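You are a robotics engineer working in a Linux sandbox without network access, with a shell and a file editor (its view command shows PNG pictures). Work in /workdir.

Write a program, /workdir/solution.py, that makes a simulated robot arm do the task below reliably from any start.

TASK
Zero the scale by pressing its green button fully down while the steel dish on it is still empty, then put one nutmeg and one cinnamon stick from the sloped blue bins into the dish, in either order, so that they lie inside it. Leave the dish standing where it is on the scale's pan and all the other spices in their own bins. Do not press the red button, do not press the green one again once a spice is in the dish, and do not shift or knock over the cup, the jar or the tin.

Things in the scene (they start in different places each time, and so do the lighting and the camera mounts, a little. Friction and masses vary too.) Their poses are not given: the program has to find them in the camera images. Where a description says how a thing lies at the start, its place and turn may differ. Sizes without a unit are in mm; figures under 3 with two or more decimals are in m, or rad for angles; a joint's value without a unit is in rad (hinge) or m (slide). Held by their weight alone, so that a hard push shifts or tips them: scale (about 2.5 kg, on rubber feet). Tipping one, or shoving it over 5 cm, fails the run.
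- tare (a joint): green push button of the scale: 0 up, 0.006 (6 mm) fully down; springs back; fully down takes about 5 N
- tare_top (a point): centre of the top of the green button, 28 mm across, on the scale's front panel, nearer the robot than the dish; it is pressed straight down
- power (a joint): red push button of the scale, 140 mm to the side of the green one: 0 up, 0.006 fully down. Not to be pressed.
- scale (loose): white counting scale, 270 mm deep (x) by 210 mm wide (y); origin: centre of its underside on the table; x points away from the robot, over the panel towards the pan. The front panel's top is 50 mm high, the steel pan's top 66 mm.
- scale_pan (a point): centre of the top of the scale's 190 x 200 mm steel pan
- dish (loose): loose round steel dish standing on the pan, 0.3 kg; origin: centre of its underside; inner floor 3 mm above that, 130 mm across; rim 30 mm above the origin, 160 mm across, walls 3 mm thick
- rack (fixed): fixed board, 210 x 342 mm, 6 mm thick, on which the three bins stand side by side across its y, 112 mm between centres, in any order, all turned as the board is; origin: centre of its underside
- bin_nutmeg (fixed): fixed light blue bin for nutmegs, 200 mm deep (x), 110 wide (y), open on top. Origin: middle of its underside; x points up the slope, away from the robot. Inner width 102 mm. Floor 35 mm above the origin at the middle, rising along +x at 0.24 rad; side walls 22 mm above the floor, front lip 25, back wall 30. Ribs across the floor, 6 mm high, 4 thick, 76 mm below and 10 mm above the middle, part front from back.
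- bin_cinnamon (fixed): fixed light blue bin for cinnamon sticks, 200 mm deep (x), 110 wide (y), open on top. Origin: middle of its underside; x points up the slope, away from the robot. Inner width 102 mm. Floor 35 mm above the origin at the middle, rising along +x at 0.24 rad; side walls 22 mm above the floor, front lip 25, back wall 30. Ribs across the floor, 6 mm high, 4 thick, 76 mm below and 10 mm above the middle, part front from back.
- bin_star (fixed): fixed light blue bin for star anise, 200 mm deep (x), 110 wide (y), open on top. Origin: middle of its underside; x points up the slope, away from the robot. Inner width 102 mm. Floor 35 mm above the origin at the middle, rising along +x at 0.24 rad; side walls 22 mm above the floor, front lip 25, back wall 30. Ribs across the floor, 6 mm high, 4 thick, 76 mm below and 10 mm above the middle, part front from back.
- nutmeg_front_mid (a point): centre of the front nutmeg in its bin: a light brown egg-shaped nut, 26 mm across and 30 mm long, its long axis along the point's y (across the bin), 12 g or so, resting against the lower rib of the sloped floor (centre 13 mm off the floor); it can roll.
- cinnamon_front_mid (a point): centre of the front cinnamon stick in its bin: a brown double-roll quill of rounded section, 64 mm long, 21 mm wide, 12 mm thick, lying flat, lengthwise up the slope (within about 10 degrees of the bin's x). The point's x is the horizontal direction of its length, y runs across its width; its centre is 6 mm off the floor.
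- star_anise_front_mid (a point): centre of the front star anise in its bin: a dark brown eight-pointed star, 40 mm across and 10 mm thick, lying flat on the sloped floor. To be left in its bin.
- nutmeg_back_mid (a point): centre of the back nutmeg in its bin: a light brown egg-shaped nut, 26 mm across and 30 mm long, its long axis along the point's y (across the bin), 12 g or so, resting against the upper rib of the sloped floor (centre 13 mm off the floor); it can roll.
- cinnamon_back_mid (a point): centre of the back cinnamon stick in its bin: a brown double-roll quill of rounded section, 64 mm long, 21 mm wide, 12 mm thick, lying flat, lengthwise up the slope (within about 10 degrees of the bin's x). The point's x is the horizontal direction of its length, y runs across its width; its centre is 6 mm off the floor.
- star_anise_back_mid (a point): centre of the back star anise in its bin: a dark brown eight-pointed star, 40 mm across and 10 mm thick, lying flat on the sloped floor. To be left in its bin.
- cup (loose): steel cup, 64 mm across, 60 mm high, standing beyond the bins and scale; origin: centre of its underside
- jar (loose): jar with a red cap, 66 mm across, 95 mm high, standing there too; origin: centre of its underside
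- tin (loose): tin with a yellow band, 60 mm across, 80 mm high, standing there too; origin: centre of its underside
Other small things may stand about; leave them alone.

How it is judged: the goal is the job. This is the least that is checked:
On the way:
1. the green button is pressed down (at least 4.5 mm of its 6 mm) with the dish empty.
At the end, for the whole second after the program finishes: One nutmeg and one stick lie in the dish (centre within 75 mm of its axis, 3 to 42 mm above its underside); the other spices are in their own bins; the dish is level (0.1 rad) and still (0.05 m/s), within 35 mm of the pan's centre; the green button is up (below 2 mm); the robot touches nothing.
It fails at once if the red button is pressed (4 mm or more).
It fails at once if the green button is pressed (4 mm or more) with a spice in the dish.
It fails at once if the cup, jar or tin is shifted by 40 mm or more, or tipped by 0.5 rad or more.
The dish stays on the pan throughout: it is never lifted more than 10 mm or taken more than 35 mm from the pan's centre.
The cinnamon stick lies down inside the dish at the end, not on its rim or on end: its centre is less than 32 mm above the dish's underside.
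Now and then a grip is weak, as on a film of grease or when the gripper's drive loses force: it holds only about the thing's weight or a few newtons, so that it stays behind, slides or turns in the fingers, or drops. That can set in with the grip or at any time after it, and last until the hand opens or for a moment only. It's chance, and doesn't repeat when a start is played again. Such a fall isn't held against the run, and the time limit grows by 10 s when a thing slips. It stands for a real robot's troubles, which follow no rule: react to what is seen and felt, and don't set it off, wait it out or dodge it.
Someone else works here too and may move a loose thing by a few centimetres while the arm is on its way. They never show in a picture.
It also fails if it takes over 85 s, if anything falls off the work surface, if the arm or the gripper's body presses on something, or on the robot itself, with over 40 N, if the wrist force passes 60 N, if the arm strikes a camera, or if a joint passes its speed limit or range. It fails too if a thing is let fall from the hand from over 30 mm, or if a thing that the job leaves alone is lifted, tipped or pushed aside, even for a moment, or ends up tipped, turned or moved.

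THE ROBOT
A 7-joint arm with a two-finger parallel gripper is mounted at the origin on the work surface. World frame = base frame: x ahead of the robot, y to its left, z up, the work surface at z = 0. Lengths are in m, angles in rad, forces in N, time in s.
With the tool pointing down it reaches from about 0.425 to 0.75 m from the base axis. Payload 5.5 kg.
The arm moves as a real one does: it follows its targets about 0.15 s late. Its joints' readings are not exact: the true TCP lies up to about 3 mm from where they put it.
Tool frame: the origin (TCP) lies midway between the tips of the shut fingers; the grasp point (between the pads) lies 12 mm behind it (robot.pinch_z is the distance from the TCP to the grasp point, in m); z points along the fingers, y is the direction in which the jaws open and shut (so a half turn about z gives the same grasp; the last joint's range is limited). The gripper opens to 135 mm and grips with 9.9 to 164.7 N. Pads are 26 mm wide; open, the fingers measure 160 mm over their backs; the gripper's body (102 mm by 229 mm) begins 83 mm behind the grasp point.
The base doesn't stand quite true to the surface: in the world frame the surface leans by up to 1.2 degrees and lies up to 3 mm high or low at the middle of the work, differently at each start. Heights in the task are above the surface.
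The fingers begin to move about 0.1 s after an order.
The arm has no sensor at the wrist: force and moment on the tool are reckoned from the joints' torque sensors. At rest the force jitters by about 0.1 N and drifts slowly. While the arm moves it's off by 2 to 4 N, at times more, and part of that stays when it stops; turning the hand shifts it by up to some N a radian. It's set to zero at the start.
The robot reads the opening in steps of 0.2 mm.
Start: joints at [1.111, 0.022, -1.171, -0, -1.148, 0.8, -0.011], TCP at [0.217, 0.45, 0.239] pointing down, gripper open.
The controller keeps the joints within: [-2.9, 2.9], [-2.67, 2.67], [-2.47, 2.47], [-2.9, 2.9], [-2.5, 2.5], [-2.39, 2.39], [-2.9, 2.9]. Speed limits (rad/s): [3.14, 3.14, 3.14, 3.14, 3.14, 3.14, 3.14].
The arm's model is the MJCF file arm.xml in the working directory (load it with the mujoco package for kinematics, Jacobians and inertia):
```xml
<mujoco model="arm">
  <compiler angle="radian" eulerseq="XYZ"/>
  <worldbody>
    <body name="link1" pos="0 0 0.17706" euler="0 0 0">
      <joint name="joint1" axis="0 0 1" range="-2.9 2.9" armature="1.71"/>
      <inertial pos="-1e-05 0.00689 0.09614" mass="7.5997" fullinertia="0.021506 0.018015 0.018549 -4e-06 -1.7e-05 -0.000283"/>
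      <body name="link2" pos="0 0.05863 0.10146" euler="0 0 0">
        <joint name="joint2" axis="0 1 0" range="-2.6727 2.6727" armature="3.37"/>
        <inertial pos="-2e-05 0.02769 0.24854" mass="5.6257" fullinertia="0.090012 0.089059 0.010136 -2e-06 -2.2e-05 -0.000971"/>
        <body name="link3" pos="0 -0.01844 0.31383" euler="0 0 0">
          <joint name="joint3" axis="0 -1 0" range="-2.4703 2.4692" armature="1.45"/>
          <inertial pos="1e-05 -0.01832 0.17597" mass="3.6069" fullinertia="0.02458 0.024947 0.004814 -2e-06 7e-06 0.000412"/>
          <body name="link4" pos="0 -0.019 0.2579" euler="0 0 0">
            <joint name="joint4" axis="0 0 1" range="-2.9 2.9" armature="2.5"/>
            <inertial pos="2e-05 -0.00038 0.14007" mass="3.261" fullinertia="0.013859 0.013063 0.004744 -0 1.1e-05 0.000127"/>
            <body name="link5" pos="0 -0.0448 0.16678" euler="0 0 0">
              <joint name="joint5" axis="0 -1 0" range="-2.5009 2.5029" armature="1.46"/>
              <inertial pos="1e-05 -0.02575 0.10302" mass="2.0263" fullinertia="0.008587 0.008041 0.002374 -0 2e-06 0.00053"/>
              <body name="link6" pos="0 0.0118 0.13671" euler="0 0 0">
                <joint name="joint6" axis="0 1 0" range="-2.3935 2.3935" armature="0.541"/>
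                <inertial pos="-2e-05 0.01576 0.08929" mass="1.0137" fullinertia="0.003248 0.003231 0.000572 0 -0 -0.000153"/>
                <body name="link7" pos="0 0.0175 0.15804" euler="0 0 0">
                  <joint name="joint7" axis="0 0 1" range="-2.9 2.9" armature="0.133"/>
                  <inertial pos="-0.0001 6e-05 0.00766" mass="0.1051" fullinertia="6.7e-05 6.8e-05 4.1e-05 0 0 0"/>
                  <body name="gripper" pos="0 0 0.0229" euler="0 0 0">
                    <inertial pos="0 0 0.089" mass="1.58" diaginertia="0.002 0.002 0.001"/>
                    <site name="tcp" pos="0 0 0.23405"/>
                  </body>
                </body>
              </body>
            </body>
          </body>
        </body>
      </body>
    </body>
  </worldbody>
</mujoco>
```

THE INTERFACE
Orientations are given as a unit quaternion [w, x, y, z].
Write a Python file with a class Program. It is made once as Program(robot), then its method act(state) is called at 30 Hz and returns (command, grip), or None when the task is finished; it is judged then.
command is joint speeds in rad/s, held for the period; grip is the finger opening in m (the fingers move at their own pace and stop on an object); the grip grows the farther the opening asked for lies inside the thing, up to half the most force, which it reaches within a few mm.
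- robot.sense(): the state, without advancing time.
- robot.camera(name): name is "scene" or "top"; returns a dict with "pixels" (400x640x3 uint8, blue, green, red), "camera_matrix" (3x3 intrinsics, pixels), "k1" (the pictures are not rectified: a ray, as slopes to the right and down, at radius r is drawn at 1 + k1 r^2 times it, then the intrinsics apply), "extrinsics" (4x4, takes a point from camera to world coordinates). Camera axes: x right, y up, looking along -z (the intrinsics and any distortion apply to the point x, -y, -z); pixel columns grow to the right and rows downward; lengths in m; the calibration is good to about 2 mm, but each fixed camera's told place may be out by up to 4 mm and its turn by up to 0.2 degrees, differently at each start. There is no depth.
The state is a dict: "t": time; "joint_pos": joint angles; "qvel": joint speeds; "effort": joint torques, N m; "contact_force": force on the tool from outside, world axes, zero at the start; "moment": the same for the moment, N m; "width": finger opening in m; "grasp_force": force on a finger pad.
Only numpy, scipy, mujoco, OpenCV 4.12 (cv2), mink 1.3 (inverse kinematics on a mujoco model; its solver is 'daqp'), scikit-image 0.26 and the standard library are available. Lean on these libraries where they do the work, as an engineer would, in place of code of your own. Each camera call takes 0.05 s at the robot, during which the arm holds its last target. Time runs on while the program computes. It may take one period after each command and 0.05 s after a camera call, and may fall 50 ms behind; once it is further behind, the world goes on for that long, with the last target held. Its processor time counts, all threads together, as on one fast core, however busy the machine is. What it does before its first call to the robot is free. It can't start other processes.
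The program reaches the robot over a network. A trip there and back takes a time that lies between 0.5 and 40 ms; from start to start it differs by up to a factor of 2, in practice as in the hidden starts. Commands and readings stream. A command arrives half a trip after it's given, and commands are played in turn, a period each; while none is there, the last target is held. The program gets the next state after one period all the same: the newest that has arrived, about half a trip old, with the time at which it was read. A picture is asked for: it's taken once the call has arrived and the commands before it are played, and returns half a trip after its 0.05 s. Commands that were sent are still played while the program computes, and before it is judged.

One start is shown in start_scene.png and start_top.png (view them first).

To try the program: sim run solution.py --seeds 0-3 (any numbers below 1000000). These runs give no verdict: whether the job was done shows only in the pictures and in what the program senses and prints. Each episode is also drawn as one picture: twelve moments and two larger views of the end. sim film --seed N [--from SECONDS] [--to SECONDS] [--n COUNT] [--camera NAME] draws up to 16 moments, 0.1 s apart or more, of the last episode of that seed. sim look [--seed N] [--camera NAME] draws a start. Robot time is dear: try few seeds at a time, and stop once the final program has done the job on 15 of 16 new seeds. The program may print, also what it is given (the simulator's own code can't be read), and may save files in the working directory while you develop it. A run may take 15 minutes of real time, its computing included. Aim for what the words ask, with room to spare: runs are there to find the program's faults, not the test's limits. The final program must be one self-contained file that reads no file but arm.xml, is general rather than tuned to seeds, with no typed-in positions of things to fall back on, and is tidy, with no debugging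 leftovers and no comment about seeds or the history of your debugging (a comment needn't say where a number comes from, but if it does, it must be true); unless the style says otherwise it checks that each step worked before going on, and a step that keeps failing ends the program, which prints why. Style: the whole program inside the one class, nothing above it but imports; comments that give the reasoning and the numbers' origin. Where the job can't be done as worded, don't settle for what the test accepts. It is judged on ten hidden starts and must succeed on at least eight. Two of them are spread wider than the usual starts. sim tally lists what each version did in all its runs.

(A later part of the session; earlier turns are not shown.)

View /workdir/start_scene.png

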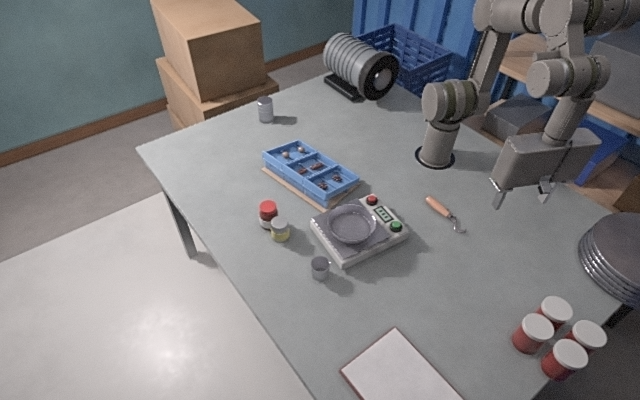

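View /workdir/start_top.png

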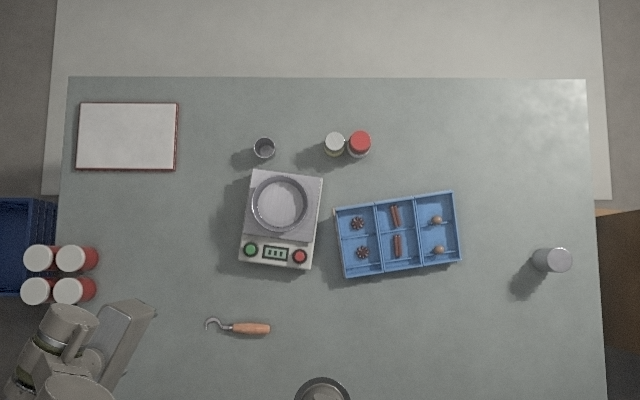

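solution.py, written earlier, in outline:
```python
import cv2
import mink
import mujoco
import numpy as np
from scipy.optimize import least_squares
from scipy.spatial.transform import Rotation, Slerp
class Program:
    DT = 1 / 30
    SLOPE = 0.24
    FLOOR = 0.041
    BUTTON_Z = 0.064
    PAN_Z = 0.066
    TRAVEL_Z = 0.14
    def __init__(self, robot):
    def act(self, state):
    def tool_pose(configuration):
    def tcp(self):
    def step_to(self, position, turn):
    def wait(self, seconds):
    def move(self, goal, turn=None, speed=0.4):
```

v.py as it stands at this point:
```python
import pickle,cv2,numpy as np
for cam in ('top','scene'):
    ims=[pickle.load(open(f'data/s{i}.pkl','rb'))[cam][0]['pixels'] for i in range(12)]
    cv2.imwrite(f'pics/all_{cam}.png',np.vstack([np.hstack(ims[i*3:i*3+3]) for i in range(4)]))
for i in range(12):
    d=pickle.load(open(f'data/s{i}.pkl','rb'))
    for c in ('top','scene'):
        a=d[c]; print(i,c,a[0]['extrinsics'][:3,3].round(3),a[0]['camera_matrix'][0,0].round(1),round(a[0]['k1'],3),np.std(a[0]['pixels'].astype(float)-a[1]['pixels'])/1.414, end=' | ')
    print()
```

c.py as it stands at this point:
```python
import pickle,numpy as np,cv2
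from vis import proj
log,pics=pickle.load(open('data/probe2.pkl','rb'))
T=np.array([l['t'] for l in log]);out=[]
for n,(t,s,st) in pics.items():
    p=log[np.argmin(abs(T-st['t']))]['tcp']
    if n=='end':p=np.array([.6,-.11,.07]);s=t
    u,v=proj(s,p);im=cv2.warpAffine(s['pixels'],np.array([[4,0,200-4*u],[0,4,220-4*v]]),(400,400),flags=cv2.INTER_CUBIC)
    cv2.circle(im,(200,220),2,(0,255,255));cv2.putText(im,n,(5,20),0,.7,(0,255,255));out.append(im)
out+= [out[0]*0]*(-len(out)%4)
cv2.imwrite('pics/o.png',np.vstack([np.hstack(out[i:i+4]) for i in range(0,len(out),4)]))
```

```bash
cd /workdir; cat > solution.py <<'E'
from types import SimpleNamespace

import cv2
import mink
import mujoco
import numpy as np
from scipy import ndimage
from scipy.optimize import least_squares, linear_sum_assignment
from scipy.spatial import ConvexHull, KDTree
from scipy.spatial.transform import Rotation, Slerp


class Program:
    """Tare the scale, then put one cinnamon stick and one nutmeg into its dish.

    With the arm parked, the top camera locates everything. The hand hides its target from that
    camera, so the oblique one checks just before each descent that the target has not been moved.
    Heights are uncertain by up to a centimetre, so every descent ends by touch. After each transfer,
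    good or bad, the arm parks and looks again, and the next step follows from what it sees.

    The steps are generators that yield one joint-speed command a period. Units are m, rad, N, s.
    """

    class Failure(Exception):
        """The job cannot go on; the message says why."""

    DT = 1 / 30
    UP = np.array([0.0, 0.0, 1.0])
    TRIES = 5

    # Sizes from the task sheet.
    SLOPE = 0.24
    BIN_FLOOR_Z = 0.041         # middle of a bin's floor: 6 mm board + 35 mm
    BIN_PITCH = 0.112
    PANEL_Z = 0.050
    PAN_Z = 0.066
    DISH_FLOOR_Z = 0.069
    DISH_RIM_Z = 0.096
    DISH_FLOOR_RADIUS = 0.065
    BUTTON_GAP = 0.140
    PAD_WIDTH = 0.026
    FINGER = 0.0125             # thickness: (160 mm over the backs - 135 mm opening) / 2
    SIZE = {"stick": (0.064, 0.021, 0.012),     # length, width, height
            "nutmeg": (0.030, 0.026, 0.026),
            "star": (0.040, 0.040, 0.010)}

    # Not on the sheet; measured by touch and in the top camera's pictures.
    BUTTON_Z = 0.070            # top of a button
    BUTTONS_TO_PAN = 0.137      # from the line of the buttons to the pan's centre
    BLOB = {"stick": (0.067, 0.025), "nutmeg": (0.029, 0.025), "star": (0.034, 0.032)}  # 4 sigma

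    TRAVEL_Z = 0.140            # clears the rim (96 mm) and the jar, even with a stick hanging down
    CELL = 0.002                # of the rectified pictures; a camera pixel covers about 3 mm
    PLANE_Z = 0.050             # they are rectified to about the height of the spices

    def __init__(self, robot):
        model = mujoco.MjModel.from_xml_path("arm.xml")
        self.target = mink.Configuration(model)
        self.measured = mink.Configuration(model)
        self.tool_task = mink.FrameTask("tcp", "site", 1.0, 0.5, lm_damping=1e-3)
        # The spare freedom stays near the start posture; base and hand may turn freely.
        self.posture_task = mink.PostureTask(model, [0, 2e-3, 2e-3, 2e-2, 2e-3, 2e-3, 0])
        self.limits = [mink.ConfigurationLimit(model, min_distance_from_limits=0.03)]
        self.area = self.grid((0.58, 0.0), 0.34, 0.60)      # the table within the arm's reach
        self.robot = robot
        self.state = None
        self.grip = 0.0
        self.squeezing = False
        self.park_pose = None
        self.scene_before = None    # the oblique picture of the latest survey
        self.rack = self.scale = self.dish = None
        self.fixtures = self.clutter = None
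        self.spices = []
        self.touches = []           # (place, felt height - nominal height)
        self.steps = self.job()

    def act(self, state):
        self.state = state
        try:
            command = next(self.steps)
        except StopIteration:
            return None
        except self.Failure as reason:
            print(f"Stopped at {state['t']:.1f} s: {reason}")
            return None
        if self.squeezing:
            # Shut at 30 mm/s until the pads bear, then ask for 0.7 mm inside the thing: about 30 N.
            if state["grasp_force"] < 5:
                self.grip = max(self.grip - 0.001, 0.0)
            else:
                self.grip = max(state["width"] - 0.0007, 0.0)
        return command, self.grip

    # ---------------------------------------------------------------- the job

    def job(self):
        self.target.update(self.state["joint_pos"])
        self.posture_task.set_target(self.target.q)
        self.park_pose = self.tool_pose(self.target)
        self.survey()
        for _ in range(self.TRIES):
            if (yield from self.tare()):
                break
            yield from self.park_and_survey()
        else:
            raise self.Failure("the green button could not be pressed fully down")

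        # The stick goes first: it needs more room, and it stays where it is put.
        tries = {"stick": 0, "nutmeg": 0}
        while missing := [kind for kind in tries if not any(map(self.in_dish, self.of_kind(kind)))]:
            kind = missing[0]
            tries[kind] += 1
            if tries[kind] > self.TRIES:
                raise self.Failure(f"no {kind} lies in the dish after {self.TRIES} tries")
            spice, grasp = self.choose(kind)
            if (yield from self.pick(spice, grasp)):
                yield from self.place(spice, grasp)
            yield from self.park_and_survey()

        strays = [spice.kind for spice in self.spices if self.bin_at(spice.xy) != spice.home]
        if sorted(strays) != ["nutmeg", "stick"]:
            raise self.Failure(f"the dish is filled, but these are out of their bins: {strays}")
        print(f"Done at {self.state['t']:.1f} s: scale zeroed, stick and nutmeg seen in the dish.")

    def tare(self):
        """Press the green button with the shut fingertips; True if its whole stroke was felt."""
        button = np.append(self.scale.green, self.BUTTON_Z)
        # With its flat side towards the oblique camera, the hand does not hide the button.
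        to_camera = self.scene_before["extrinsics"][:2, 3] - button[:2]
        self.grip = 0.0
        yield from self.move(np.append(button[:2], self.TRAVEL_Z), self.hand_turn(self.angle(to_camera)))
        yield from self.move(button + 0.04 * self.UP)
        yield from self.wait(0.2)
        near = self.grid(button[:2], 0.07, 0.07)
        before, now = (self.find_green(view, near)[0] for view in (self.scene_before, self.look("scene")))
        if np.linalg.norm(now - before) > 0.006:
            print("The scale has been moved; looking again.")
            return False

        yield from self.move(button + 0.014 * self.UP, speed=0.06)
        # A pad reads half the push, so 4 N is 8 N on the button: well past the 5 N of its spring.
        path = yield from self.touch(self.UP, 0.036, pad_limit=4.0, push_limit=12.0)
        free = [z for z, pad in path if pad < 0.3]
        top, (bottom, pad) = min(free, default=path[0][0]), path[-1]
        yield from self.move(np.append(button[:2], self.TRAVEL_Z))
        # The button gives 6 mm and then stops hard; anything else under the fingers is hard at once.
        if pad < 4.0 or not 0.005 < top - bottom < 0.009:
            print(f"That was not the button's stroke ({(top - bottom) * 1000:.1f} mm); trying again.")
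            return False
        self.touches.append((button[:2], top - self.BUTTON_Z))
        return True

    def pick(self, spice, grasp):
        """Grip the spice and lift it to travel height; True if it is then in the hand."""
        normal, turn = grasp.normal, self.hand_turn(grasp.heading, grasp.normal)
        # After a miss, aim a little to either side: the camera may be out by that much.
        aim = grasp.xy + (0, 0.006, -0.006)[spice.misses % 3] * self.axes(grasp.heading)[1]
        floor = np.append(aim, grasp.z + self.level(aim))
        above = floor + normal * max(self.TRAVEL_Z - floor[2], 0.07) / normal[2]
        self.grip = grasp.opening
        yield from self.move(above, turn)
        yield from self.move(floor + 0.07 * normal)
        yield from self.wait(0.2)
        # Only one alarm in a row is heeded, for the hand itself may be hiding the spice.
        spice.doubted = not spice.doubted and self.has_moved(spice)
        if spice.doubted:
            print(f"The {spice.kind} is no longer seen in its place; looking again.")
            return False

        # Feel the way from above the bin's walls (22 mm) and the nutmeg's top (26 mm).
        yield from self.move(floor + 0.036 * normal, speed=0.08)
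        yield from self.touch(normal, 0.050)
        height = (self.tcp() - floor) @ normal
        if height > 0.017:      # more than a rib (6 mm) and the doubt in the height together
            print(f"A finger landed {height * 1000:.0f} mm too high beside the {spice.kind}.")
            spice.misses += 1
            return False
        if spice.kind == "stick" and not spice.handled:
            self.touches.append((aim, self.tcp()[2] - grasp.z - 0.001))

        spice.handled = self.squeezing = True
        yield from self.wait((grasp.opening - grasp.span) / 0.03 + 0.3)
        if not (yield from self.is_holding()):
            print(f"The fingers shut without the {spice.kind}.")
            spice.misses += 1
            return False
        yield from self.move(above, speed=0.12)
        if not (yield from self.is_holding()):
            print(f"The {spice.kind} slipped out as it was lifted.")
            return False
        return True

    def place(self, spice, grasp):
        """Carry the spice to the dish, set it down on the floor there and let go."""
        spot, heading = self.free_spot(spice, grasp)
        yield from self.move(np.append(spot, self.TRAVEL_Z), self.hand_turn(heading), speed=0.3)
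        yield from self.wait(0.2)
        if not (yield from self.is_holding()):
            print(f"The {spice.kind} slipped out on the way.")
            return
        # Both readings are of one camera, so its calibration error drops out of the difference.
        before, _ = self.find_dish(self.scene_before, self.dish, 0.03)
        now, fit = self.find_dish(self.look("scene"), before, 0.07)
        if fit > 0.4 and np.linalg.norm(now - before) > 0.007:
            print("The dish has been moved; following it.")
            spot = spot + now - before
            yield from self.move(np.append(spot, self.TRAVEL_Z))

        # A stick that has turned in the fingers reaches up to 27 mm below their tips.
        clear = 0.032 if spice.kind == "stick" else 0.018
        floor = np.append(spot, self.DISH_FLOOR_Z + self.level(spot))
        yield from self.move(floor + clear * self.UP, speed=0.08)
        yield from self.touch(self.UP, clear + 0.008, pad_limit=np.inf, push_limit=3.0)
        self.squeezing = False
        self.grip = max(self.state["width"], grasp.span) + 0.009
        spice.xy = spot
        yield from self.wait(0.5)
        yield from self.move(np.append(spot, self.TRAVEL_Z), speed=0.15)

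    def is_holding(self):
        """Empty fingers run shut within a second. A weak grip bears little, but stays open."""
        for _ in range(round(1.0 / self.DT)):
            if self.state["width"] < 0.004 or self.state["grasp_force"] > 5:
                break
            yield np.zeros(7)
        self.squeezing = self.state["width"] >= 0.004
        return self.squeezing

    def park_and_survey(self):
        """Back out along the fingers, return to the start pose, out of both views, and look."""
        position, turn = self.tool_pose(self.target)
        if position[2] < self.TRAVEL_Z - 0.001:
            yield from self.move(position + turn[:, 2] * (self.TRAVEL_Z - position[2]) / turn[2, 2], speed=0.15)
        yield from self.move(*self.park_pose)
        yield from self.wait(0.2)
        self.survey()

    # ---------------------------------------------------------------- where to grip and to put down

    def of_kind(self, kind):
        return [spice for spice in self.spices if spice.kind == kind]

    def in_dish(self, spice):
        if spice.kind == "nutmeg":
            return np.linalg.norm(spice.xy - self.dish) < self.DISH_FLOOR_RADIUS
        # A stick must show nearly its whole length (so it lies), with both ends inside the rim.
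        ends = spice.xy + np.outer((-0.032, 0.032), self.axes(spice.heading)[0])
        return spice.length > 0.05 and np.linalg.norm(ends - self.dish, axis=1).max() < 0.076

    def choose(self, kind):
        """The spice to take, and how. One that has left its bin must be the one."""
        options = [s for s in self.of_kind(kind) if self.bin_at(s.xy) != s.home] or self.of_kind(kind)
        plans = [(spice, self.plan_grasp(spice)) for spice in options if 0.33 < np.linalg.norm(spice.xy) < 0.83]
        plans = [(spice, grasp) for spice, grasp in plans if grasp.margin > -0.002]
        if not plans:
            raise self.Failure(f"the {kind} lies where the fingers cannot get at it")

        # Keep to one that has been handled already. Else prefer the front one: should it slip, it
        # cannot roll down onto the other.
        def merit(plan):
            spice, grasp = plan
            return grasp.margin + 0.1 * spice.handled - 0.05 * self.local(self.rack, spice.xy)[0]

        return max(plans, key=merit)

    def plan_grasp(self, spice):
        """Heading, opening and centre that leave both fingers the most room on both their sides."""
        length, width, height = self.SIZE[spice.kind]
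        normal = self.UP
        if self.bin_at(spice.xy) is not None:       # square to the floor, so that the tips lie flat on it
            normal = np.append(-np.sin(self.SLOPE) * self.axes(self.rack.yaw)[0], np.cos(self.SLOPE))
        foot = spice.xy - normal[:2] * height / 2
        near = self.grid(foot, 0.09, 0.09)
        floor = spice.floor_z - (near - spice.xy) @ normal[:2] / normal[2]
        blocked = self.ground(near) > floor + 0.008
        for other in self.spices:
            if other is not spice:
                blocked |= self.distance_to(other, near) < 0.002
        if spice.floor_z < 0.01:
            blocked |= self.sample(self.clutter, self.area, near) > 0.5
        blocked[0, 0] = True    # a distance transform needs something to measure from
        room = (ndimage.distance_transform_edt(~blocked) - ndimage.distance_transform_edt(blocked)) * self.CELL

        # Each option: heading, size between the pads, slide along them, and a handicap in m of margin.
        if spice.kind == "stick":
            options = [(spice.heading, width, slide, abs(slide) / 4) for slide in (0, -0.008, 0.008, -0.016, 0.016)]
            options += [(spice.heading + np.pi / 2, length, slide, 0.006) for slide in (0, -0.005, 0.005)]
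        else:
            options = [(self.rack.yaw + turn, length, slide, abs(turn) * 0.002 + abs(slide) / 2)
                       for turn in np.radians(np.arange(-90, 90, 15)) for slide in (0, -0.004, 0.004)]
        gaps = np.arange(0.001, 0.0145, 0.001)
        finger = self.box(self.PAD_WIDTH / 2, self.FINGER / 2)
        grasps = []
        for heading, span, slide, handicap in options:
            heading = self.wrap(heading)
            along, across = self.axes(heading)
            centre = foot + slide * along
            sides = []
            for side in (1, -1):
                places = centre + np.outer(side * (span / 2 + gaps + self.FINGER / 2), across)
                outer = self.sample(room, near, places[:, None] + finger @ self.axes(heading)).min(axis=1)
                margins = np.minimum(gaps, outer - self.CELL / 2)
                sides.append((margins.max(), gaps[margins.argmax()]))
            (left_margin, left), (right_margin, right) = sides
            centre = centre + across * (left - right) / 2
            margin = min(left_margin, right_margin)
            grasps.append(SimpleNamespace(
                xy=centre, z=spice.floor_z - (centre - spice.xy) @ normal[:2] / normal[2], normal=normal,
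                heading=heading, span=span, opening=span + left + right, slide=slide, margin=margin,
                merit=min(margin, 0.008) - handicap))
        return max(grasps, key=lambda grasp: grasp.merit)

    def free_spot(self, spice, grasp):
        """Place and heading in the dish that keep spice and fingers off its wall and its contents."""
        length, width, _ = self.SIZE[spice.kind]
        outline = np.vstack([
            self.box(self.PAD_WIDTH / 2, grasp.span / 2 + 0.005 + self.FINGER),
            self.box((length if grasp.span < length else width) / 2, grasp.span / 2) - (grasp.slide, 0)])
        others = [other for other in self.spices if other is not spice and self.in_dish(other)]
        offsets = self.grid((0, 0), 0.044, 0.044)[::2, ::2].reshape(-1, 2)
        choices = []
        for heading in np.radians(np.arange(-90, 91, 15)):
            points = offsets[:, None] + outline @ self.axes(heading)
            room = self.DISH_FLOOR_RADIUS - np.linalg.norm(points, axis=-1)
            for other in others:
                room = np.minimum(room, self.distance_to(other, points + self.dish))
            # 12 mm covers the errors. Beyond that, turn little, and leave room for the second spice.
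            merit = np.minimum(room.min(axis=1), 0.012 if not others else 0.02) - 0.001 * abs(heading - grasp.heading)
            if not others:
                merit += 0.05 * abs(offsets @ self.axes(heading)[1])
            choices.append((merit.max(), self.dish + offsets[merit.argmax()], heading))
        return max(choices, key=lambda choice: choice[0])[1:]

    def distance_to(self, spice, xy):
        """From points to the spice's outline, taken as a capsule; negative inside."""
        length, width, _ = self.SIZE[spice.kind]
        local = abs((xy - spice.xy) @ self.axes(spice.heading).T)
        return np.hypot(np.maximum(local[..., 0] - (length - width) / 2, 0), local[..., 1]) - width / 2

    def bin_at(self, xy):
        u, v = self.local(self.rack, xy)
        return round(v / self.BIN_PITCH) if abs(u) < 0.1 and abs(v) < 0.167 else None

    def ground(self, xy):
        """Nominal height of the table, bins, scale and dish at the given points."""
        u, v = self.local(self.rack, xy)
        wall = (abs(u) > 0.093) | (abs(v - np.round(v / self.BIN_PITCH) * self.BIN_PITCH) > 0.051)
        bins = self.BIN_FLOOR_Z + u * np.tan(self.SLOPE) + 0.022 * wall
        z = np.where((abs(u) < 0.105) & (abs(v) < 0.169), bins, 0.0)
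        u, v = self.local(self.scale, xy)       # from the pan's centre
        z = np.where((abs(u + 0.037) < 0.135) & (abs(v) < 0.105), self.PANEL_Z, z)
        z = np.where((abs(u) < 0.095) & (abs(v) < 0.1), self.PAN_Z, z)
        z = np.where(np.hypot(u + self.BUTTONS_TO_PAN, abs(v) - self.BUTTON_GAP / 2) < 0.02, self.BUTTON_Z, z)
        radius = np.linalg.norm(xy - self.dish, axis=-1)
        dish = np.interp(radius, (self.DISH_FLOOR_RADIUS, 0.077), (self.DISH_FLOOR_Z, self.DISH_RIM_Z))
        return np.where(radius < 0.08, dish, z)

    def level(self, xy):
        """How far the leaning table lies above its nominal height here, going by the nearest touches."""
        weights = [np.exp(-0.5 * (np.linalg.norm(xy - place) / 0.2) ** 2) for place, _ in self.touches]
        return np.dot(weights, [rise for _, rise in self.touches]) / (sum(weights) + 0.15)

    # ---------------------------------------------------------------- seeing

    def survey(self):
        """Locate the scale, the dish and all six spices. The arm must be parked."""
        top = self.look("top")
        self.scene_before = self.look("scene")
        self.scale = self.find_scale(top)
        self.dish, fit = self.find_dish(top, self.scale.xy, 0.04)
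        if fit < 0.35:
            raise self.Failure("the dish is not seen on the pan")
        mask = self.brown_mask(top, self.area, self.PLANE_Z)
        red = self.along_ray(top, self.scale.red, self.BUTTON_Z, self.PLANE_Z)
        mask &= np.linalg.norm(self.area - red, axis=-1) > 0.024
        if self.rack is None:
            self.rack = self.find_rack(top)
            self.take_stock(top, mask)
        else:
            self.follow_spices(top, mask & ~self.fixtures)

    def take_stock(self, top, mask):
        """First look: tell the three bins apart, and note what else is brown or stands about."""
        blobs = self.measure_blobs(top, mask)
        bins = {home: [blob for blob in blobs if self.bin_at(blob.xy) == home] for home in (-1, 0, 1)}
        if min(map(len, bins.values())) < 2:
            raise self.Failure("two spices are not seen in every bin")
        kinds = list(self.SIZE)
        costs = [[sum(sorted(self.misfit(kind, blob) for blob in found)[:2]) for found in bins.values()]
                 for kind in kinds]
        for kind, column in zip(kinds, linear_sum_assignment(costs)[1]):
            home = column - 1
            for blob in sorted(bins[home], key=lambda blob: self.misfit(kind, blob))[:2]:
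                self.spices.append(SimpleNamespace(**vars(blob), kind=kind, home=home,
                                                   handled=False, doubted=False, misses=0))
                mask[blob.cells] = False
        self.fixtures = ndimage.binary_dilation(mask, iterations=2)
        # The table is plain and shadows are soft, so sharp edges mark the things that stand on it.
        grey = np.clip(self.rectify(top, self.area, self.PLANE_Z).mean(axis=-1) * 128, 0, 255).astype(np.uint8)
        edges = cv2.Canny(cv2.GaussianBlur(grey, (0, 0), 1), 50, 90)
        known = ndimage.binary_dilation(self.ground(self.area) > 0, iterations=10)
        self.clutter = ndimage.binary_fill_holes(ndimage.binary_dilation((edges > 0) & ~known, iterations=2))

    def follow_spices(self, top, mask):
        """Later looks: find whichever spices are not where they were, anywhere within reach."""
        moved = []
        for spice in self.spices:
            if mask[spice.cells].mean() < 0.85 or spice.doubted or (spice.handled and not self.in_dish(spice)):
                moved.append(spice)
            else:
                # Blot it out, so that a spice that has come to lie against it is seen on its own.
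                footprint = np.zeros_like(mask)
                footprint[spice.cells] = True
                mask = mask & ~ndimage.binary_dilation(footprint)
        if not moved:
            return
        blobs = self.measure_blobs(top, mask)
        if len(blobs) < len(moved):
            raise self.Failure(f"one of these is nowhere to be seen: {[spice.kind for spice in moved]}")
        costs = [[min(self.misfit(spice.kind, blob), 6) + np.linalg.norm(blob.xy - spice.xy) / 0.1
                  for blob in blobs] for spice in moved]
        for row, column in zip(*linear_sum_assignment(costs)):
            vars(moved[row]).update(vars(blobs[column]))

    def misfit(self, kind, blob):
        return np.linalg.norm(np.subtract((blob.length, blob.width), self.BLOB[kind])) / 0.005

    def measure_blobs(self, top, mask):
        """Place, heading and size of each patch of the mask that is about as large as a spice."""
        labels, _ = ndimage.label(cv2.morphologyEx(mask.astype(np.uint8), cv2.MORPH_OPEN, self.disc(2)))
        blobs = []
        for cells in ndimage.value_indices(labels, ignore_value=0).values():
            points = self.area[cells]
            spread, directions = np.linalg.eigh(np.cov(points.T))
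            width, length = 4 * np.sqrt(spread)
            if not (0.016 < length < 0.09 and 0.011 < width < 0.045):
                continue
            # It lies where its rays meet what it rests on; a stick's middle is 6 mm above that.
            z = self.PLANE_Z
            for _ in range(3):
                floor_z = np.median(self.ground(self.along_ray(top, points, self.PLANE_Z, z)))
                z = floor_z + (0.008 if length > 0.045 else 0.013)
            blobs.append(SimpleNamespace(
                xy=self.along_ray(top, points.mean(axis=0), self.PLANE_Z, z), floor_z=floor_z,
                heading=self.wrap(self.angle(directions[:, 1])), length=length, width=width, cells=cells))
        return blobs

    def has_moved(self, spice):
        """Whether the oblique camera sees the spice elsewhere than it did at the survey."""
        near = self.grid(spice.xy, 0.08, 0.08)
        places = []
        for view in (self.scene_before, self.look("scene")):
            labels, _ = ndimage.label(self.brown_mask(view, near, spice.floor_z + self.SIZE[spice.kind][2] / 2))
            centres = [near[cells].mean(axis=0) for cells in ndimage.value_indices(labels, ignore_value=0).values()]
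            places.append(min(centres, key=lambda xy: np.linalg.norm(xy - spice.xy), default=near[0, 0]))
        return np.linalg.norm(places[1] - places[0]) > 0.006

    def brown_mask(self, view, xy, z):
        """Patches under 60 mm wide that are redder than their ground, be it blue or grey."""
        blue, green, red = cv2.split(self.rectify(view, xy, z))
        brown = cv2.GaussianBlur(red - (green + blue) / 2, (0, 0), 1)
        ground = cv2.morphologyEx(brown, cv2.MORPH_OPEN, np.ones((31, 31)))
        # Spices read about 0.2, and an outline lies halfway between that and the ground.
        mask = cv2.morphologyEx((brown > (ground + 0.2) / 2).astype(np.uint8), cv2.MORPH_OPEN, self.disc(2))
        return mask > 0

    def find_green(self, view, xy):
        blue, green, red = cv2.split(self.rectify(view, xy, self.BUTTON_Z))
        return self.strongest_spot(green - np.maximum(red, blue), xy)

    def find_scale(self, top):
        """The two buttons give the scale's pose; seen from the robot, the red one is on the right."""
        button, greenness = self.find_green(top, self.area)
        near = self.grid(button, 0.17, 0.17)
        blue, green, red = cv2.split(self.rectify(top, near, self.BUTTON_Z))
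        away = near - button
        ring = (abs(np.linalg.norm(away, axis=-1) - self.BUTTON_GAP) < 0.025) & (away[..., 1] < -0.07)
        power, redness = self.strongest_spot((red - np.maximum(green, blue)) * ring, near)
        # The buttons read about 0.3 and 0.6.
        if greenness < 0.12 or redness < 0.25 or abs(np.linalg.norm(power - button) - self.BUTTON_GAP) > 0.01:
            raise self.Failure("the scale's two buttons are not seen")
        yaw = self.angle(button - power) - np.pi / 2
        return SimpleNamespace(xy=(button + power) / 2 + self.BUTTONS_TO_PAN * self.axes(yaw)[0], yaw=yaw,
                               green=button, red=power)

    @staticmethod
    def strongest_spot(score, xy):
        """Centre and strength of the button-sized spot with the highest score."""
        smooth = cv2.GaussianBlur(score, (0, 0), 2)
        peak = np.unravel_index(smooth.argmax(), smooth.shape)
        weight = np.maximum(smooth - smooth[peak] / 2, 0) * (np.linalg.norm(xy - xy[peak], axis=-1) < 0.024)
        return np.tensordot(weight, xy, 2) / (weight.sum() + 1e-9), smooth[peak]

    def find_dish(self, view, guess, reach):
        """Centre of the dish and the fit (0 to 2), from the circles of its rim and its floor.

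        Steel on steel may be lighter or darker, so only the direction of an edge counts: squaring
        the gradient as a complex number drops its sign.
        """
        half = 0.086
        near = self.grid(guess, reach + half, reach + half)
        outward = self.grid((0, 0), half, half) @ (1, 1j) + 1e-6
        fit = 0
        for z, radius, blur in ((self.DISH_RIM_Z, 0.0785, 0.003), (self.DISH_FLOOR_Z, self.DISH_FLOOR_RADIUS, 0.002)):
            grey = cv2.GaussianBlur(self.rectify(view, near, z).mean(axis=-1), (0, 0), 0.8)
            edge = cv2.Sobel(grey, -1, 0, 1) + 1j * cv2.Sobel(grey, -1, 1, 0)
            edge = edge ** 2 / (abs(edge) ** 2 + 0.1)       # glints count no more than plain edges
            circle = np.exp(-0.5 * ((abs(outward) - radius) / blur) ** 2) * (outward / abs(outward)) ** 2
            circle /= abs(circle).sum()
            for part in (np.real, np.imag):
                fit = fit + cv2.matchTemplate(np.float32(part(edge)), np.float32(part(circle)), cv2.TM_CCORR)
        best = np.unravel_index(fit.argmax(), fit.shape)
        return near[best] + half, fit[best]

    def find_rack(self, top):
        """Fit the outline of the three bins, as the camera would see it, to the largest blue patch."""
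        blue, _, red = cv2.split(self.rectify(top, self.area, self.PLANE_Z))
        mask = (cv2.GaussianBlur(blue - red, (0, 0), 1) > 0.22).astype(np.uint8)    # the bins read about 0.5
        patches = cv2.findContours(mask, cv2.RETR_EXTERNAL, cv2.CHAIN_APPROX_NONE)[0]
        if not patches:
            raise self.Failure("the blue bins are not seen")
        outline = max(patches, key=cv2.contourArea)[:, 0]
        edge = self.area[outline[:, 1], outline[:, 0]]
        centre, sides, degrees = cv2.minAreaRect(np.float32(edge))
        yaw = self.wrap(np.radians(degrees + 90 * (sides[0] > sides[1])))
        # Ends of the floor, and tops of the lip and back wall, which stand square to the floor.
        profile = np.array([(-0.1, 0), (-0.1, 0.025), (0.1, 0), (0.1, 0.03)]) @ self.axes(self.SLOPE)
        corners = np.array([(u, v, self.BIN_FLOOR_Z + z) for u, z in profile for v in (-0.167, 0.167)])

        def outside(pose):      # x, y, yaw, and a border that takes up the blur of the colour
            seen = self.along_ray(top, pose[:2] + corners[:, :2] @ self.axes(pose[2]), corners[:, 2], self.PLANE_Z)
            lines = ConvexHull(seen).equations
            return (edge @ lines[:, :2].T + lines[:, 2]).max(axis=1) - pose[3]

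        fit = least_squares(outside, [*centre, yaw, 0], loss="soft_l1", f_scale=0.002, max_nfev=15)
        if np.median(abs(fit.fun)) > 0.006 or abs(fit.x[3]) > 0.012:
            raise self.Failure("the blue patch does not have the outline of the bins")
        return SimpleNamespace(xy=fit.x[:2], yaw=fit.x[2])

    def look(self, name):
        """Two frames averaged against the noise, scaled so that the grey table reads (1, 1, 1)."""
        shots = [self.robot.camera(name) for _ in range(2)]
        pixels = np.mean([shot["pixels"] for shot in shots], axis=0, dtype=np.float32)
        table = np.median(pixels[100:300:4, 160:480:4].reshape(-1, 3), axis=0)
        return dict(shots[0], pixels=pixels / table)

    @staticmethod
    def rectify(view, xy, z):
        """The picture's colours at a grid of points on the level plane at height z."""
        pose, matrix = view["extrinsics"], view["camera_matrix"]
        local = (np.dstack([xy, np.full(xy.shape[:2], z)]) - pose[:3, 3]) @ pose[:3, :3]
        slopes = local[..., :2] * (1, -1) / -local[..., 2:]
        slopes *= 1 + view["k1"] * (slopes ** 2).sum(axis=-1, keepdims=True)
        pixel = slopes * matrix.diagonal()[:2] + matrix[:2, 2]
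        return cv2.remap(view["pixels"], np.float32(pixel), None, cv2.INTER_CUBIC, borderMode=cv2.BORDER_REPLICATE)

    @staticmethod
    def along_ray(view, xy, z_from, z_to):
        """Slide points along the camera's rays from one height to another."""
        eye = view["extrinsics"][:3, 3]
        return eye[:2] + (xy - eye[:2]) * np.asarray((z_to - eye[2]) / (z_from - eye[2]))[..., None]

    # ---------------------------------------------------------------- plane geometry

    def grid(self, centre, half_x, half_y):
        xs, ys = (np.arange(-half, half + 1e-6, self.CELL) for half in (half_x, half_y))
        return np.stack(np.meshgrid(xs, ys, indexing="ij"), axis=-1) + centre

    def sample(self, values, grid, xy):
        cells = np.moveaxis((xy - grid[0, 0]) / self.CELL, -1, 0)
        return ndimage.map_coordinates(values, cells, output=float, order=1, mode="nearest")

    def local(self, frame, xy):
        return np.moveaxis((xy - frame.xy) @ self.axes(frame.yaw).T, -1, 0)

    @staticmethod
    def axes(yaw):
        return np.array([[np.cos(yaw), np.sin(yaw)], [-np.sin(yaw), np.cos(yaw)]])

    @staticmethod
    def angle(vector):
        return np.arctan2(vector[1], vector[0])

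    @staticmethod
    def wrap(heading):
        """A half turn gives the same grasp; this one keeps the last joint well inside its range."""
        return (heading + np.pi / 2) % np.pi - np.pi / 2

    @staticmethod
    def box(half_x, half_y):
        return np.array([(x, y) for x in np.linspace(-half_x, half_x, 5) for y in np.linspace(-half_y, half_y, 5)])

    @staticmethod
    def disc(radius):
        return cv2.getStructuringElement(cv2.MORPH_ELLIPSE, (2 * radius + 1, 2 * radius + 1))

    # ---------------------------------------------------------------- moving

    def hand_turn(self, heading, normal=UP):
        """Tool axes with the fingers against the normal and the pads' width along the heading."""
        along = self.axes(heading)[0]
        x = -np.append(along, -(along @ normal[:2]) / normal[2])
        x /= np.linalg.norm(x)
        return np.column_stack([x, np.cross(-normal, x), -normal])

    @staticmethod
    def tool_pose(configuration):
        pose = configuration.get_transform_frame_to_world("tcp", "site")
        return pose.translation().copy(), pose.rotation().as_matrix()

    def tcp(self):
        self.measured.update(self.state["joint_pos"])
        return self.tool_pose(self.measured)[0]

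    def step_to(self, position, turn):
        """The joint speeds that take the controller's target to this pose in one period."""
        before = self.target.q.copy()
        self.tool_task.set_target(mink.SE3.from_rotation_and_translation(mink.SO3.from_matrix(turn), position))
        for _ in range(2):
            speed = mink.solve_ik(self.target, [self.tool_task, self.posture_task], self.DT, "daqp", 1e-6,
                                  limits=self.limits)
            self.target.integrate_inplace(speed, self.DT)
        speed = (self.target.q - before) / self.DT
        speed /= max(1.0, abs(speed).max() / 2.4)       # three quarters of the joints' limit
        self.target.update(before + speed * self.DT)
        return speed

    def wait(self, seconds):
        for _ in range(round(seconds / self.DT)):
            yield np.zeros(7)

    def move(self, goal, turn=None, speed=0.45):
        """Minimum-jerk move at the given mean speed. Long moves arc round the base and keep clear of it."""
        start, start_turn = self.tool_pose(self.target)
        turns = Rotation.from_matrix([start_turn, start_turn if turn is None else turn])
        ends = np.array([(np.hypot(p[0], p[1]), self.angle(p), p[2]) for p in (start, goal)])
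        length = np.linalg.norm(goal - start)
        # This profile peaks at 5.8 length / duration^2, which is held to 2 m/s^2; turns take 1 s a radian.
        duration = max(length / speed, np.sqrt(5.8 * length / 2), (turns[0].inv() * turns[1]).magnitude(), 0.2)
        blend = Slerp([0, 1], turns)
        for phase in np.linspace(0, 1, round(duration / self.DT) + 1)[1:]:
            share = min(phase ** 3 * (10 - 15 * phase + 6 * phase ** 2), 1.0)
            radius, bearing, z = ends[0] + share * (ends[1] - ends[0])
            yield self.step_to(np.append(radius * self.axes(bearing)[0], z), blend(share).as_matrix())
        if np.linalg.norm(self.tool_pose(self.target)[0] - goal) > 0.003:
            raise self.Failure(f"the arm cannot reach {goal.round(3)}")

    def touch(self, normal, depth, pad_limit=0.5, push_limit=5.0):
        """Creep against the normal until something is felt, then ease off it.

        The pads feel a touch cleanly. The force on the tool drifts by newtons while the arm moves,
        so only its rise within a quarter second counts. Returns (height, pad force) along the way.
        """
        position, turn = self.tool_pose(self.target)
        yield from self.wait(0.15)
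        path, pushes = [], []
        step = 0.015 * self.DT      # the arm lags, so at 15 mm/s the push peaks at about 20 N
        for _ in range(round(depth / step)):
            path.append((self.tcp()[2], self.state["grasp_force"]))
            pushes.append(self.state["contact_force"] @ normal)
            unloaded = min(pushes[-8:])
            if self.state["grasp_force"] >= pad_limit or pushes[-1] - unloaded > push_limit:
                break
            position = position - step * normal
            yield self.step_to(position, turn)
        else:
            return path
        # Friction in the joints keeps up the push until the target is well back, and fingers that
        # moved under that push would drag the dish along.
        contact = position + normal * ((self.tcp() - position) @ normal)
        for _ in range(3):
            yield self.step_to(contact + 0.004 * normal, turn)
        for _ in range(round(0.5 / self.DT)):
            if (self.tcp() - contact) @ normal > 0.0002:
                break
            yield np.zeros(7)
        yield self.step_to(contact + 0.001 * normal, turn)
        yield from self.wait(0.2)
        return path
E
cat > off.py <<'E'
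import pickle,time,numpy as np,cv2,itertools,glob,sys
from solution import Program
np.set_printoptions(suppress=True,linewidth=200,precision=4)
class R:
    def __init__(s,d):s.d={k:itertools.cycle(d[k]) for k in('top','scene')}
    def camera(s,n):return next(s.d[n])
out=[]
for i in range(12):
    d=pickle.load(open(f'data/s{i}.pkl','rb'));p=Program(R(d));t=time.process_time();p.survey();t1=time.process_time()-t
    print(i,round(t1,2),p.rack,[(s.kind,*(p.local(p.rack,s.xy)*1e3).round().tolist(),round(s.length*1e3),round(s.width*1e3)) for s in p.spices])
    for k in('stick','nutmeg'):
        t=time.process_time();s,g=p.choose(k);sp,h=p.free_spot(s,g)
        print('   ',k,p.local(p.rack,s.xy),'m',g.margin.round(4),'open',g.opening.round(4),'h',(g.heading-p.rack.yaw).round(2),g.slide,g.xy-s.xy,'spot',sp-p.dish,round(h,2),p.has_moved(s),round(time.process_time()-t,2))
        if k=='stick': keep=(s,s.xy,s.heading);s.xy=sp;s.heading=h
    keep[0].xy,keep[0].heading=keep[1:]
    p.survey()
    top=p.look('top');o=np.clip(p.rectify(top,p.area,.05)*128,0,255).astype(np.uint8)
    o[p.clutter]=o[p.clutter]//2+np.uint8([0,100,0]);o[p.fixtures]=o[p.fixtures]//2+np.uint8([100,0,100])
    g=p.ground(p.area);o[(g-cv2.erode(g,np.ones((2,2))))>.008]=(0,255,255)
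    out.append(o[::-1,::-1])
cv2.imwrite('pics/o.png',np.vstack([np.hstack(out[i*3:i*3+3]) for i in range(4)]))
E
python off.py
```

View /workdir/pics/o.png

```text
0 0.18 namespace(xy=array([0.5329, 0.2527]), yaw=np.float64(-0.1984955241158556)) [('stick', -34.0, 109.0, 67, 28), ('stick', 50.0, 108.0, 73, 29), ('nutmeg', -64.0, 2.0, 29, 26), ('nutmeg', 20.0, 6.0, 30, 25), ('star', 46.0, -117.0, 34, 32), ('star', -37.0, -117.0, 35, 32)]
    stick [-0.0342  0.1092] m 0.011 open 0.046 h 0.14 0 [0.0015 0.0012] spot [-0.008  0.02 ] 0.0 False 0.03
    nutmeg [-0.0641  0.0019] m 0.01 open 0.052 h -0.0 0 [ 0.0028 -0.0016] spot [ 0.   -0.02] -1.57 False 0.04
1 0.19 namespace(xy=array([ 0.596 , -0.1008]), yaw=np.float64(0.17879001513845907)) [('stick', -36.0, -4.0, 68, 27), ('stick', 48.0, 6.0, 71, 27), ('nutmeg', 17.0, -111.0, 29, 26), ('nutmeg', -66.0, -104.0, 29, 26), ('star', -40.0, 107.0, 33, 33), ('star', 44.0, 110.0, 34, 33)]
    stick [-0.0359 -0.0041] m 0.0111 open 0.047 h 0.05 0 [0.0012 0.0012] spot [-0.008  0.02 ] 0.26 False 0.03
    nutmeg [-0.066  -0.1039] m 0.007 open 0.051 h 0.0 0 [ 0.0037 -0.0029] spot [ 0.004 -0.02 ] -1.31 False 0.04
2 0.22 namespace(xy=array([0.5817, 0.2087]), yaw=np.float64(-0.1645702453807569)) [('stick', -34.0, -109.0, 67, 28), ('stick', 50.0, -116.0, 71, 27), ('nutmeg', -65.0, 3.0, 29, 24), ('nutmeg', 19.0, 2.0, 30, 26), ('star', -38.0, 107.0, 37, 32), ('star', 45.0, 108.0, 37, 34)]
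    stick [-0.0344 -0.1093] m 0.0119 open 0.047 h 0.11 0 [ 0.0014 -0.0012] spot [-0.008  0.02 ] 0.0 False 0.03
    nutmeg [-0.0647  0.0033] m 0.0092 open 0.053 h -0.0 0 [ 0.0028 -0.002 ] spot [ 0.   -0.02] -1.57 False 0.06
3 0.22 namespace(xy=array([ 0.574 , -0.1329]), yaw=np.float64(0.03368167538239315)) [('stick', 49.0, 113.0, 68, 26), ('stick', -34.0, 106.0, 65, 27), ('nutmeg', -65.0, -113.0, 30, 23), ('nutmeg', 19.0, -107.0, 31, 25), ('star', 44.0, 4.0, 34, 32), ('star', -39.0, -4.0, 34, 32)]
    stick [-0.0344  0.1062] m 0.01 open 0.045 h 0.12 0 [0.0011 0.002 ] spot [-0.008  0.02 ] 0.26 False 0.03
    nutmeg [-0.0647 -0.1133] m 0.0103 open 0.053 h 0.0 0 [0.0031 0.0006] spot [ 0.004 -0.02 ] -1.31 False 0.04
4 0.2 namespace(xy=array([0.5556, 0.0948]), yaw=np.float64(-0.1706056250824204)) [('stick', -34.0, 113.0, 66, 27), ('stick', 50.0, 116.0, 70, 26), ('nutmeg', -64.0, -4.0, 29, 25), ('nutmeg', 20.0, 7.0, 29, 27), ('star', -38.0, -116.0, 35, 33), ('star', 45.0, -113.0, 37, 33)]
    stick [-0.034   0.1126] m 0.0128 open 0.048 h 0.06 0 [ 0.0013 -0.0007] spot [0.008 0.02 ] -0.26 False 0.03
    nutmeg [-0.064  -0.0039] m 0.009 open 0.052 h 0.0 0 [0.0034 0.0014] spot [-0.004 -0.02 ] 1.31 False 0.05
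5 0.22 namespace(xy=array([ 0.4738, -0.1506]), yaw=np.float64(-0.09067247770735566)) [('stick', -35.0, -118.0, 66, 26), ('stick', 48.0, -114.0, 68, 26), ('nutmeg', -65.0, 108.0, 29, 25), ('nutmeg', 18.0, 118.0, 30, 25), ('star', -39.0, 3.0, 33, 32), ('star', 44.0, -2.0, 35, 33)]
    stick [-0.0349 -0.1176] m 0.01 open 0.045 h -0.07 0 [0.0017 0.0018] spot [0.008 0.02 ] -0.26 False 0.02
    nutmeg [-0.0651  0.1078] m 0.009 open 0.052 h -0.0 0 [0.0033 0.0017] spot [-0.004 -0.02 ] 1.31 False 0.04
6 0.25 namespace(xy=array([0.5373, 0.116 ]), yaw=np.float64(-0.0495045625228741)) [('stick', -34.0, -115.0, 66, 25), ('stick', 50.0, -112.0, 69, 25), ('nutmeg', -64.0, 2.0, 27, 24), ('nutmeg', 21.0, 6.0, 27, 24), ('star', -38.0, 109.0, 34, 31), ('star', 46.0, 116.0, 32, 31)]
    stick [-0.0341 -0.1146] m 0.0114 open 0.047 h 0.11 0 [0.0014 0.0009] spot [-0.008  0.02 ] 0.0 False 0.03
    nutmeg [-0.064   0.0018] m 0.01 open 0.052 h 0.0 0 [ 0.003  -0.0012] spot [ 0.   -0.02] -1.57 False 0.05
7 0.22 namespace(xy=array([ 0.6062, -0.1433]), yaw=np.float64(-0.11103074885561694)) [('stick', -34.0, 108.0, 67, 27), ('stick', 50.0, 107.0, 72, 26), ('nutmeg', 20.0, -105.0, 30, 25), ('nutmeg', -64.0, -116.0, 28, 24), ('star', -38.0, -5.0, 34, 32), ('star', 44.0, 4.0, 35, 33)]
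    stick [-0.0344  0.108 ] m 0.011 open 0.046 h -0.09 0 [0.0017 0.0013] spot [0.008 0.02 ] -0.26 False 0.03
    nutmeg [-0.0637 -0.116 ] m 0.009 open 0.052 h -0.0 0 [0.0033 0.0016] spot [-0.004 -0.02 ] 1.31 False 0.05
8 0.22 namespace(xy=array([0.4815, 0.1402]), yaw=np.float64(0.11365957726706073)) [('stick', 50.0, -115.0, 69, 27), ('stick', -33.0, -117.0, 64, 27), ('nutmeg', -63.0, -2.0, 31, 24), ('nutmeg', 20.0, -2.0, 31, 25), ('star', -37.0, 104.0, 36, 33), ('star', 46.0, 104.0, 36, 33)]
    stick [-0.0333 -0.1174] m 0.0103 open 0.046 h -0.06 0 [0.0013 0.0017] spot [-0.008  0.02 ] 0.0 False 0.03
    nutmeg [-0.0634 -0.0024] m 0.01 open 0.053 h 0.0 0 [0.0029 0.0018] spot [ 0.   -0.02] 1.57 False 0.05
9 0.21 namespace(xy=array([ 0.5744, -0.1068]), yaw=np.float64(0.11162219523643817)) [('stick', -36.0, -111.0, 68, 27), ('stick', 47.0, -117.0, 68, 27), ('nutmeg', 18.0, 3.0, 31, 25), ('nutmeg', -66.0, 7.0, 27, 24), ('star', -39.0, 109.0, 33, 32), ('star', 43.0, 107.0, 34, 33)]
    stick [-0.0362 -0.1108] m 0.013 open 0.048 h 0.02 0 [ 0.0015 -0.0003] spot [-0.008  0.02 ] 0.26 False 0.03
    nutmeg [-0.0661  0.0071] m 0.0077 open 0.052 h 0.0 0 [ 0.0034 -0.0026] spot [ 0.004 -0.02 ] -1.31 False 0.05
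10 0.23 namespace(xy=array([0.5046, 0.176 ]), yaw=np.float64(-0.14284008343343846)) [('stick', -33.0, 106.0, 65, 27), ('stick', 52.0, 105.0, 70, 28), ('nutmeg', 20.0, 1.0, 29, 25), ('nutmeg', -63.0, 6.0, 28, 24), ('star', -37.0, -113.0, 33, 31), ('star', 46.0, -120.0, 34, 30)]
    stick [-0.0329  0.1064] m 0.0101 open 0.046 h 0.07 0 [0.0015 0.0013] spot [-0.008  0.02 ] 0.0 False 0.03
    nutmeg [-0.0633  0.0055] m 0.0081 open 0.053 h 0.0 0 [ 0.0027 -0.0029] spot [ 0.   -0.02] -1.57 False 0.05
11 0.23 namespace(xy=array([0.5561, 0.1964]), yaw=np.float64(-0.18599490749059275)) [('stick', -34.0, -4.0, 67, 26), ('stick', 49.0, -6.0, 68, 28), ('nutmeg', 19.0, 116.0, 29, 25), ('nutmeg', -64.0, 111.0, 29, 24), ('star', -38.0, -117.0, 35, 32), ('star', 44.0, -114.0, 36, 33)]
    stick [-0.0343 -0.0044] m 0.0101 open 0.046 h 0.16 0 [0.0014 0.0012] spot [-0.008  0.02 ] 0.0 False 0.03
    nutmeg [-0.0637  0.1114] m 0.011 open 0.053 h 0.0 0 [ 0.0031 -0.0001] spot [ 0.   -0.02] -1.57 False 0.05
```

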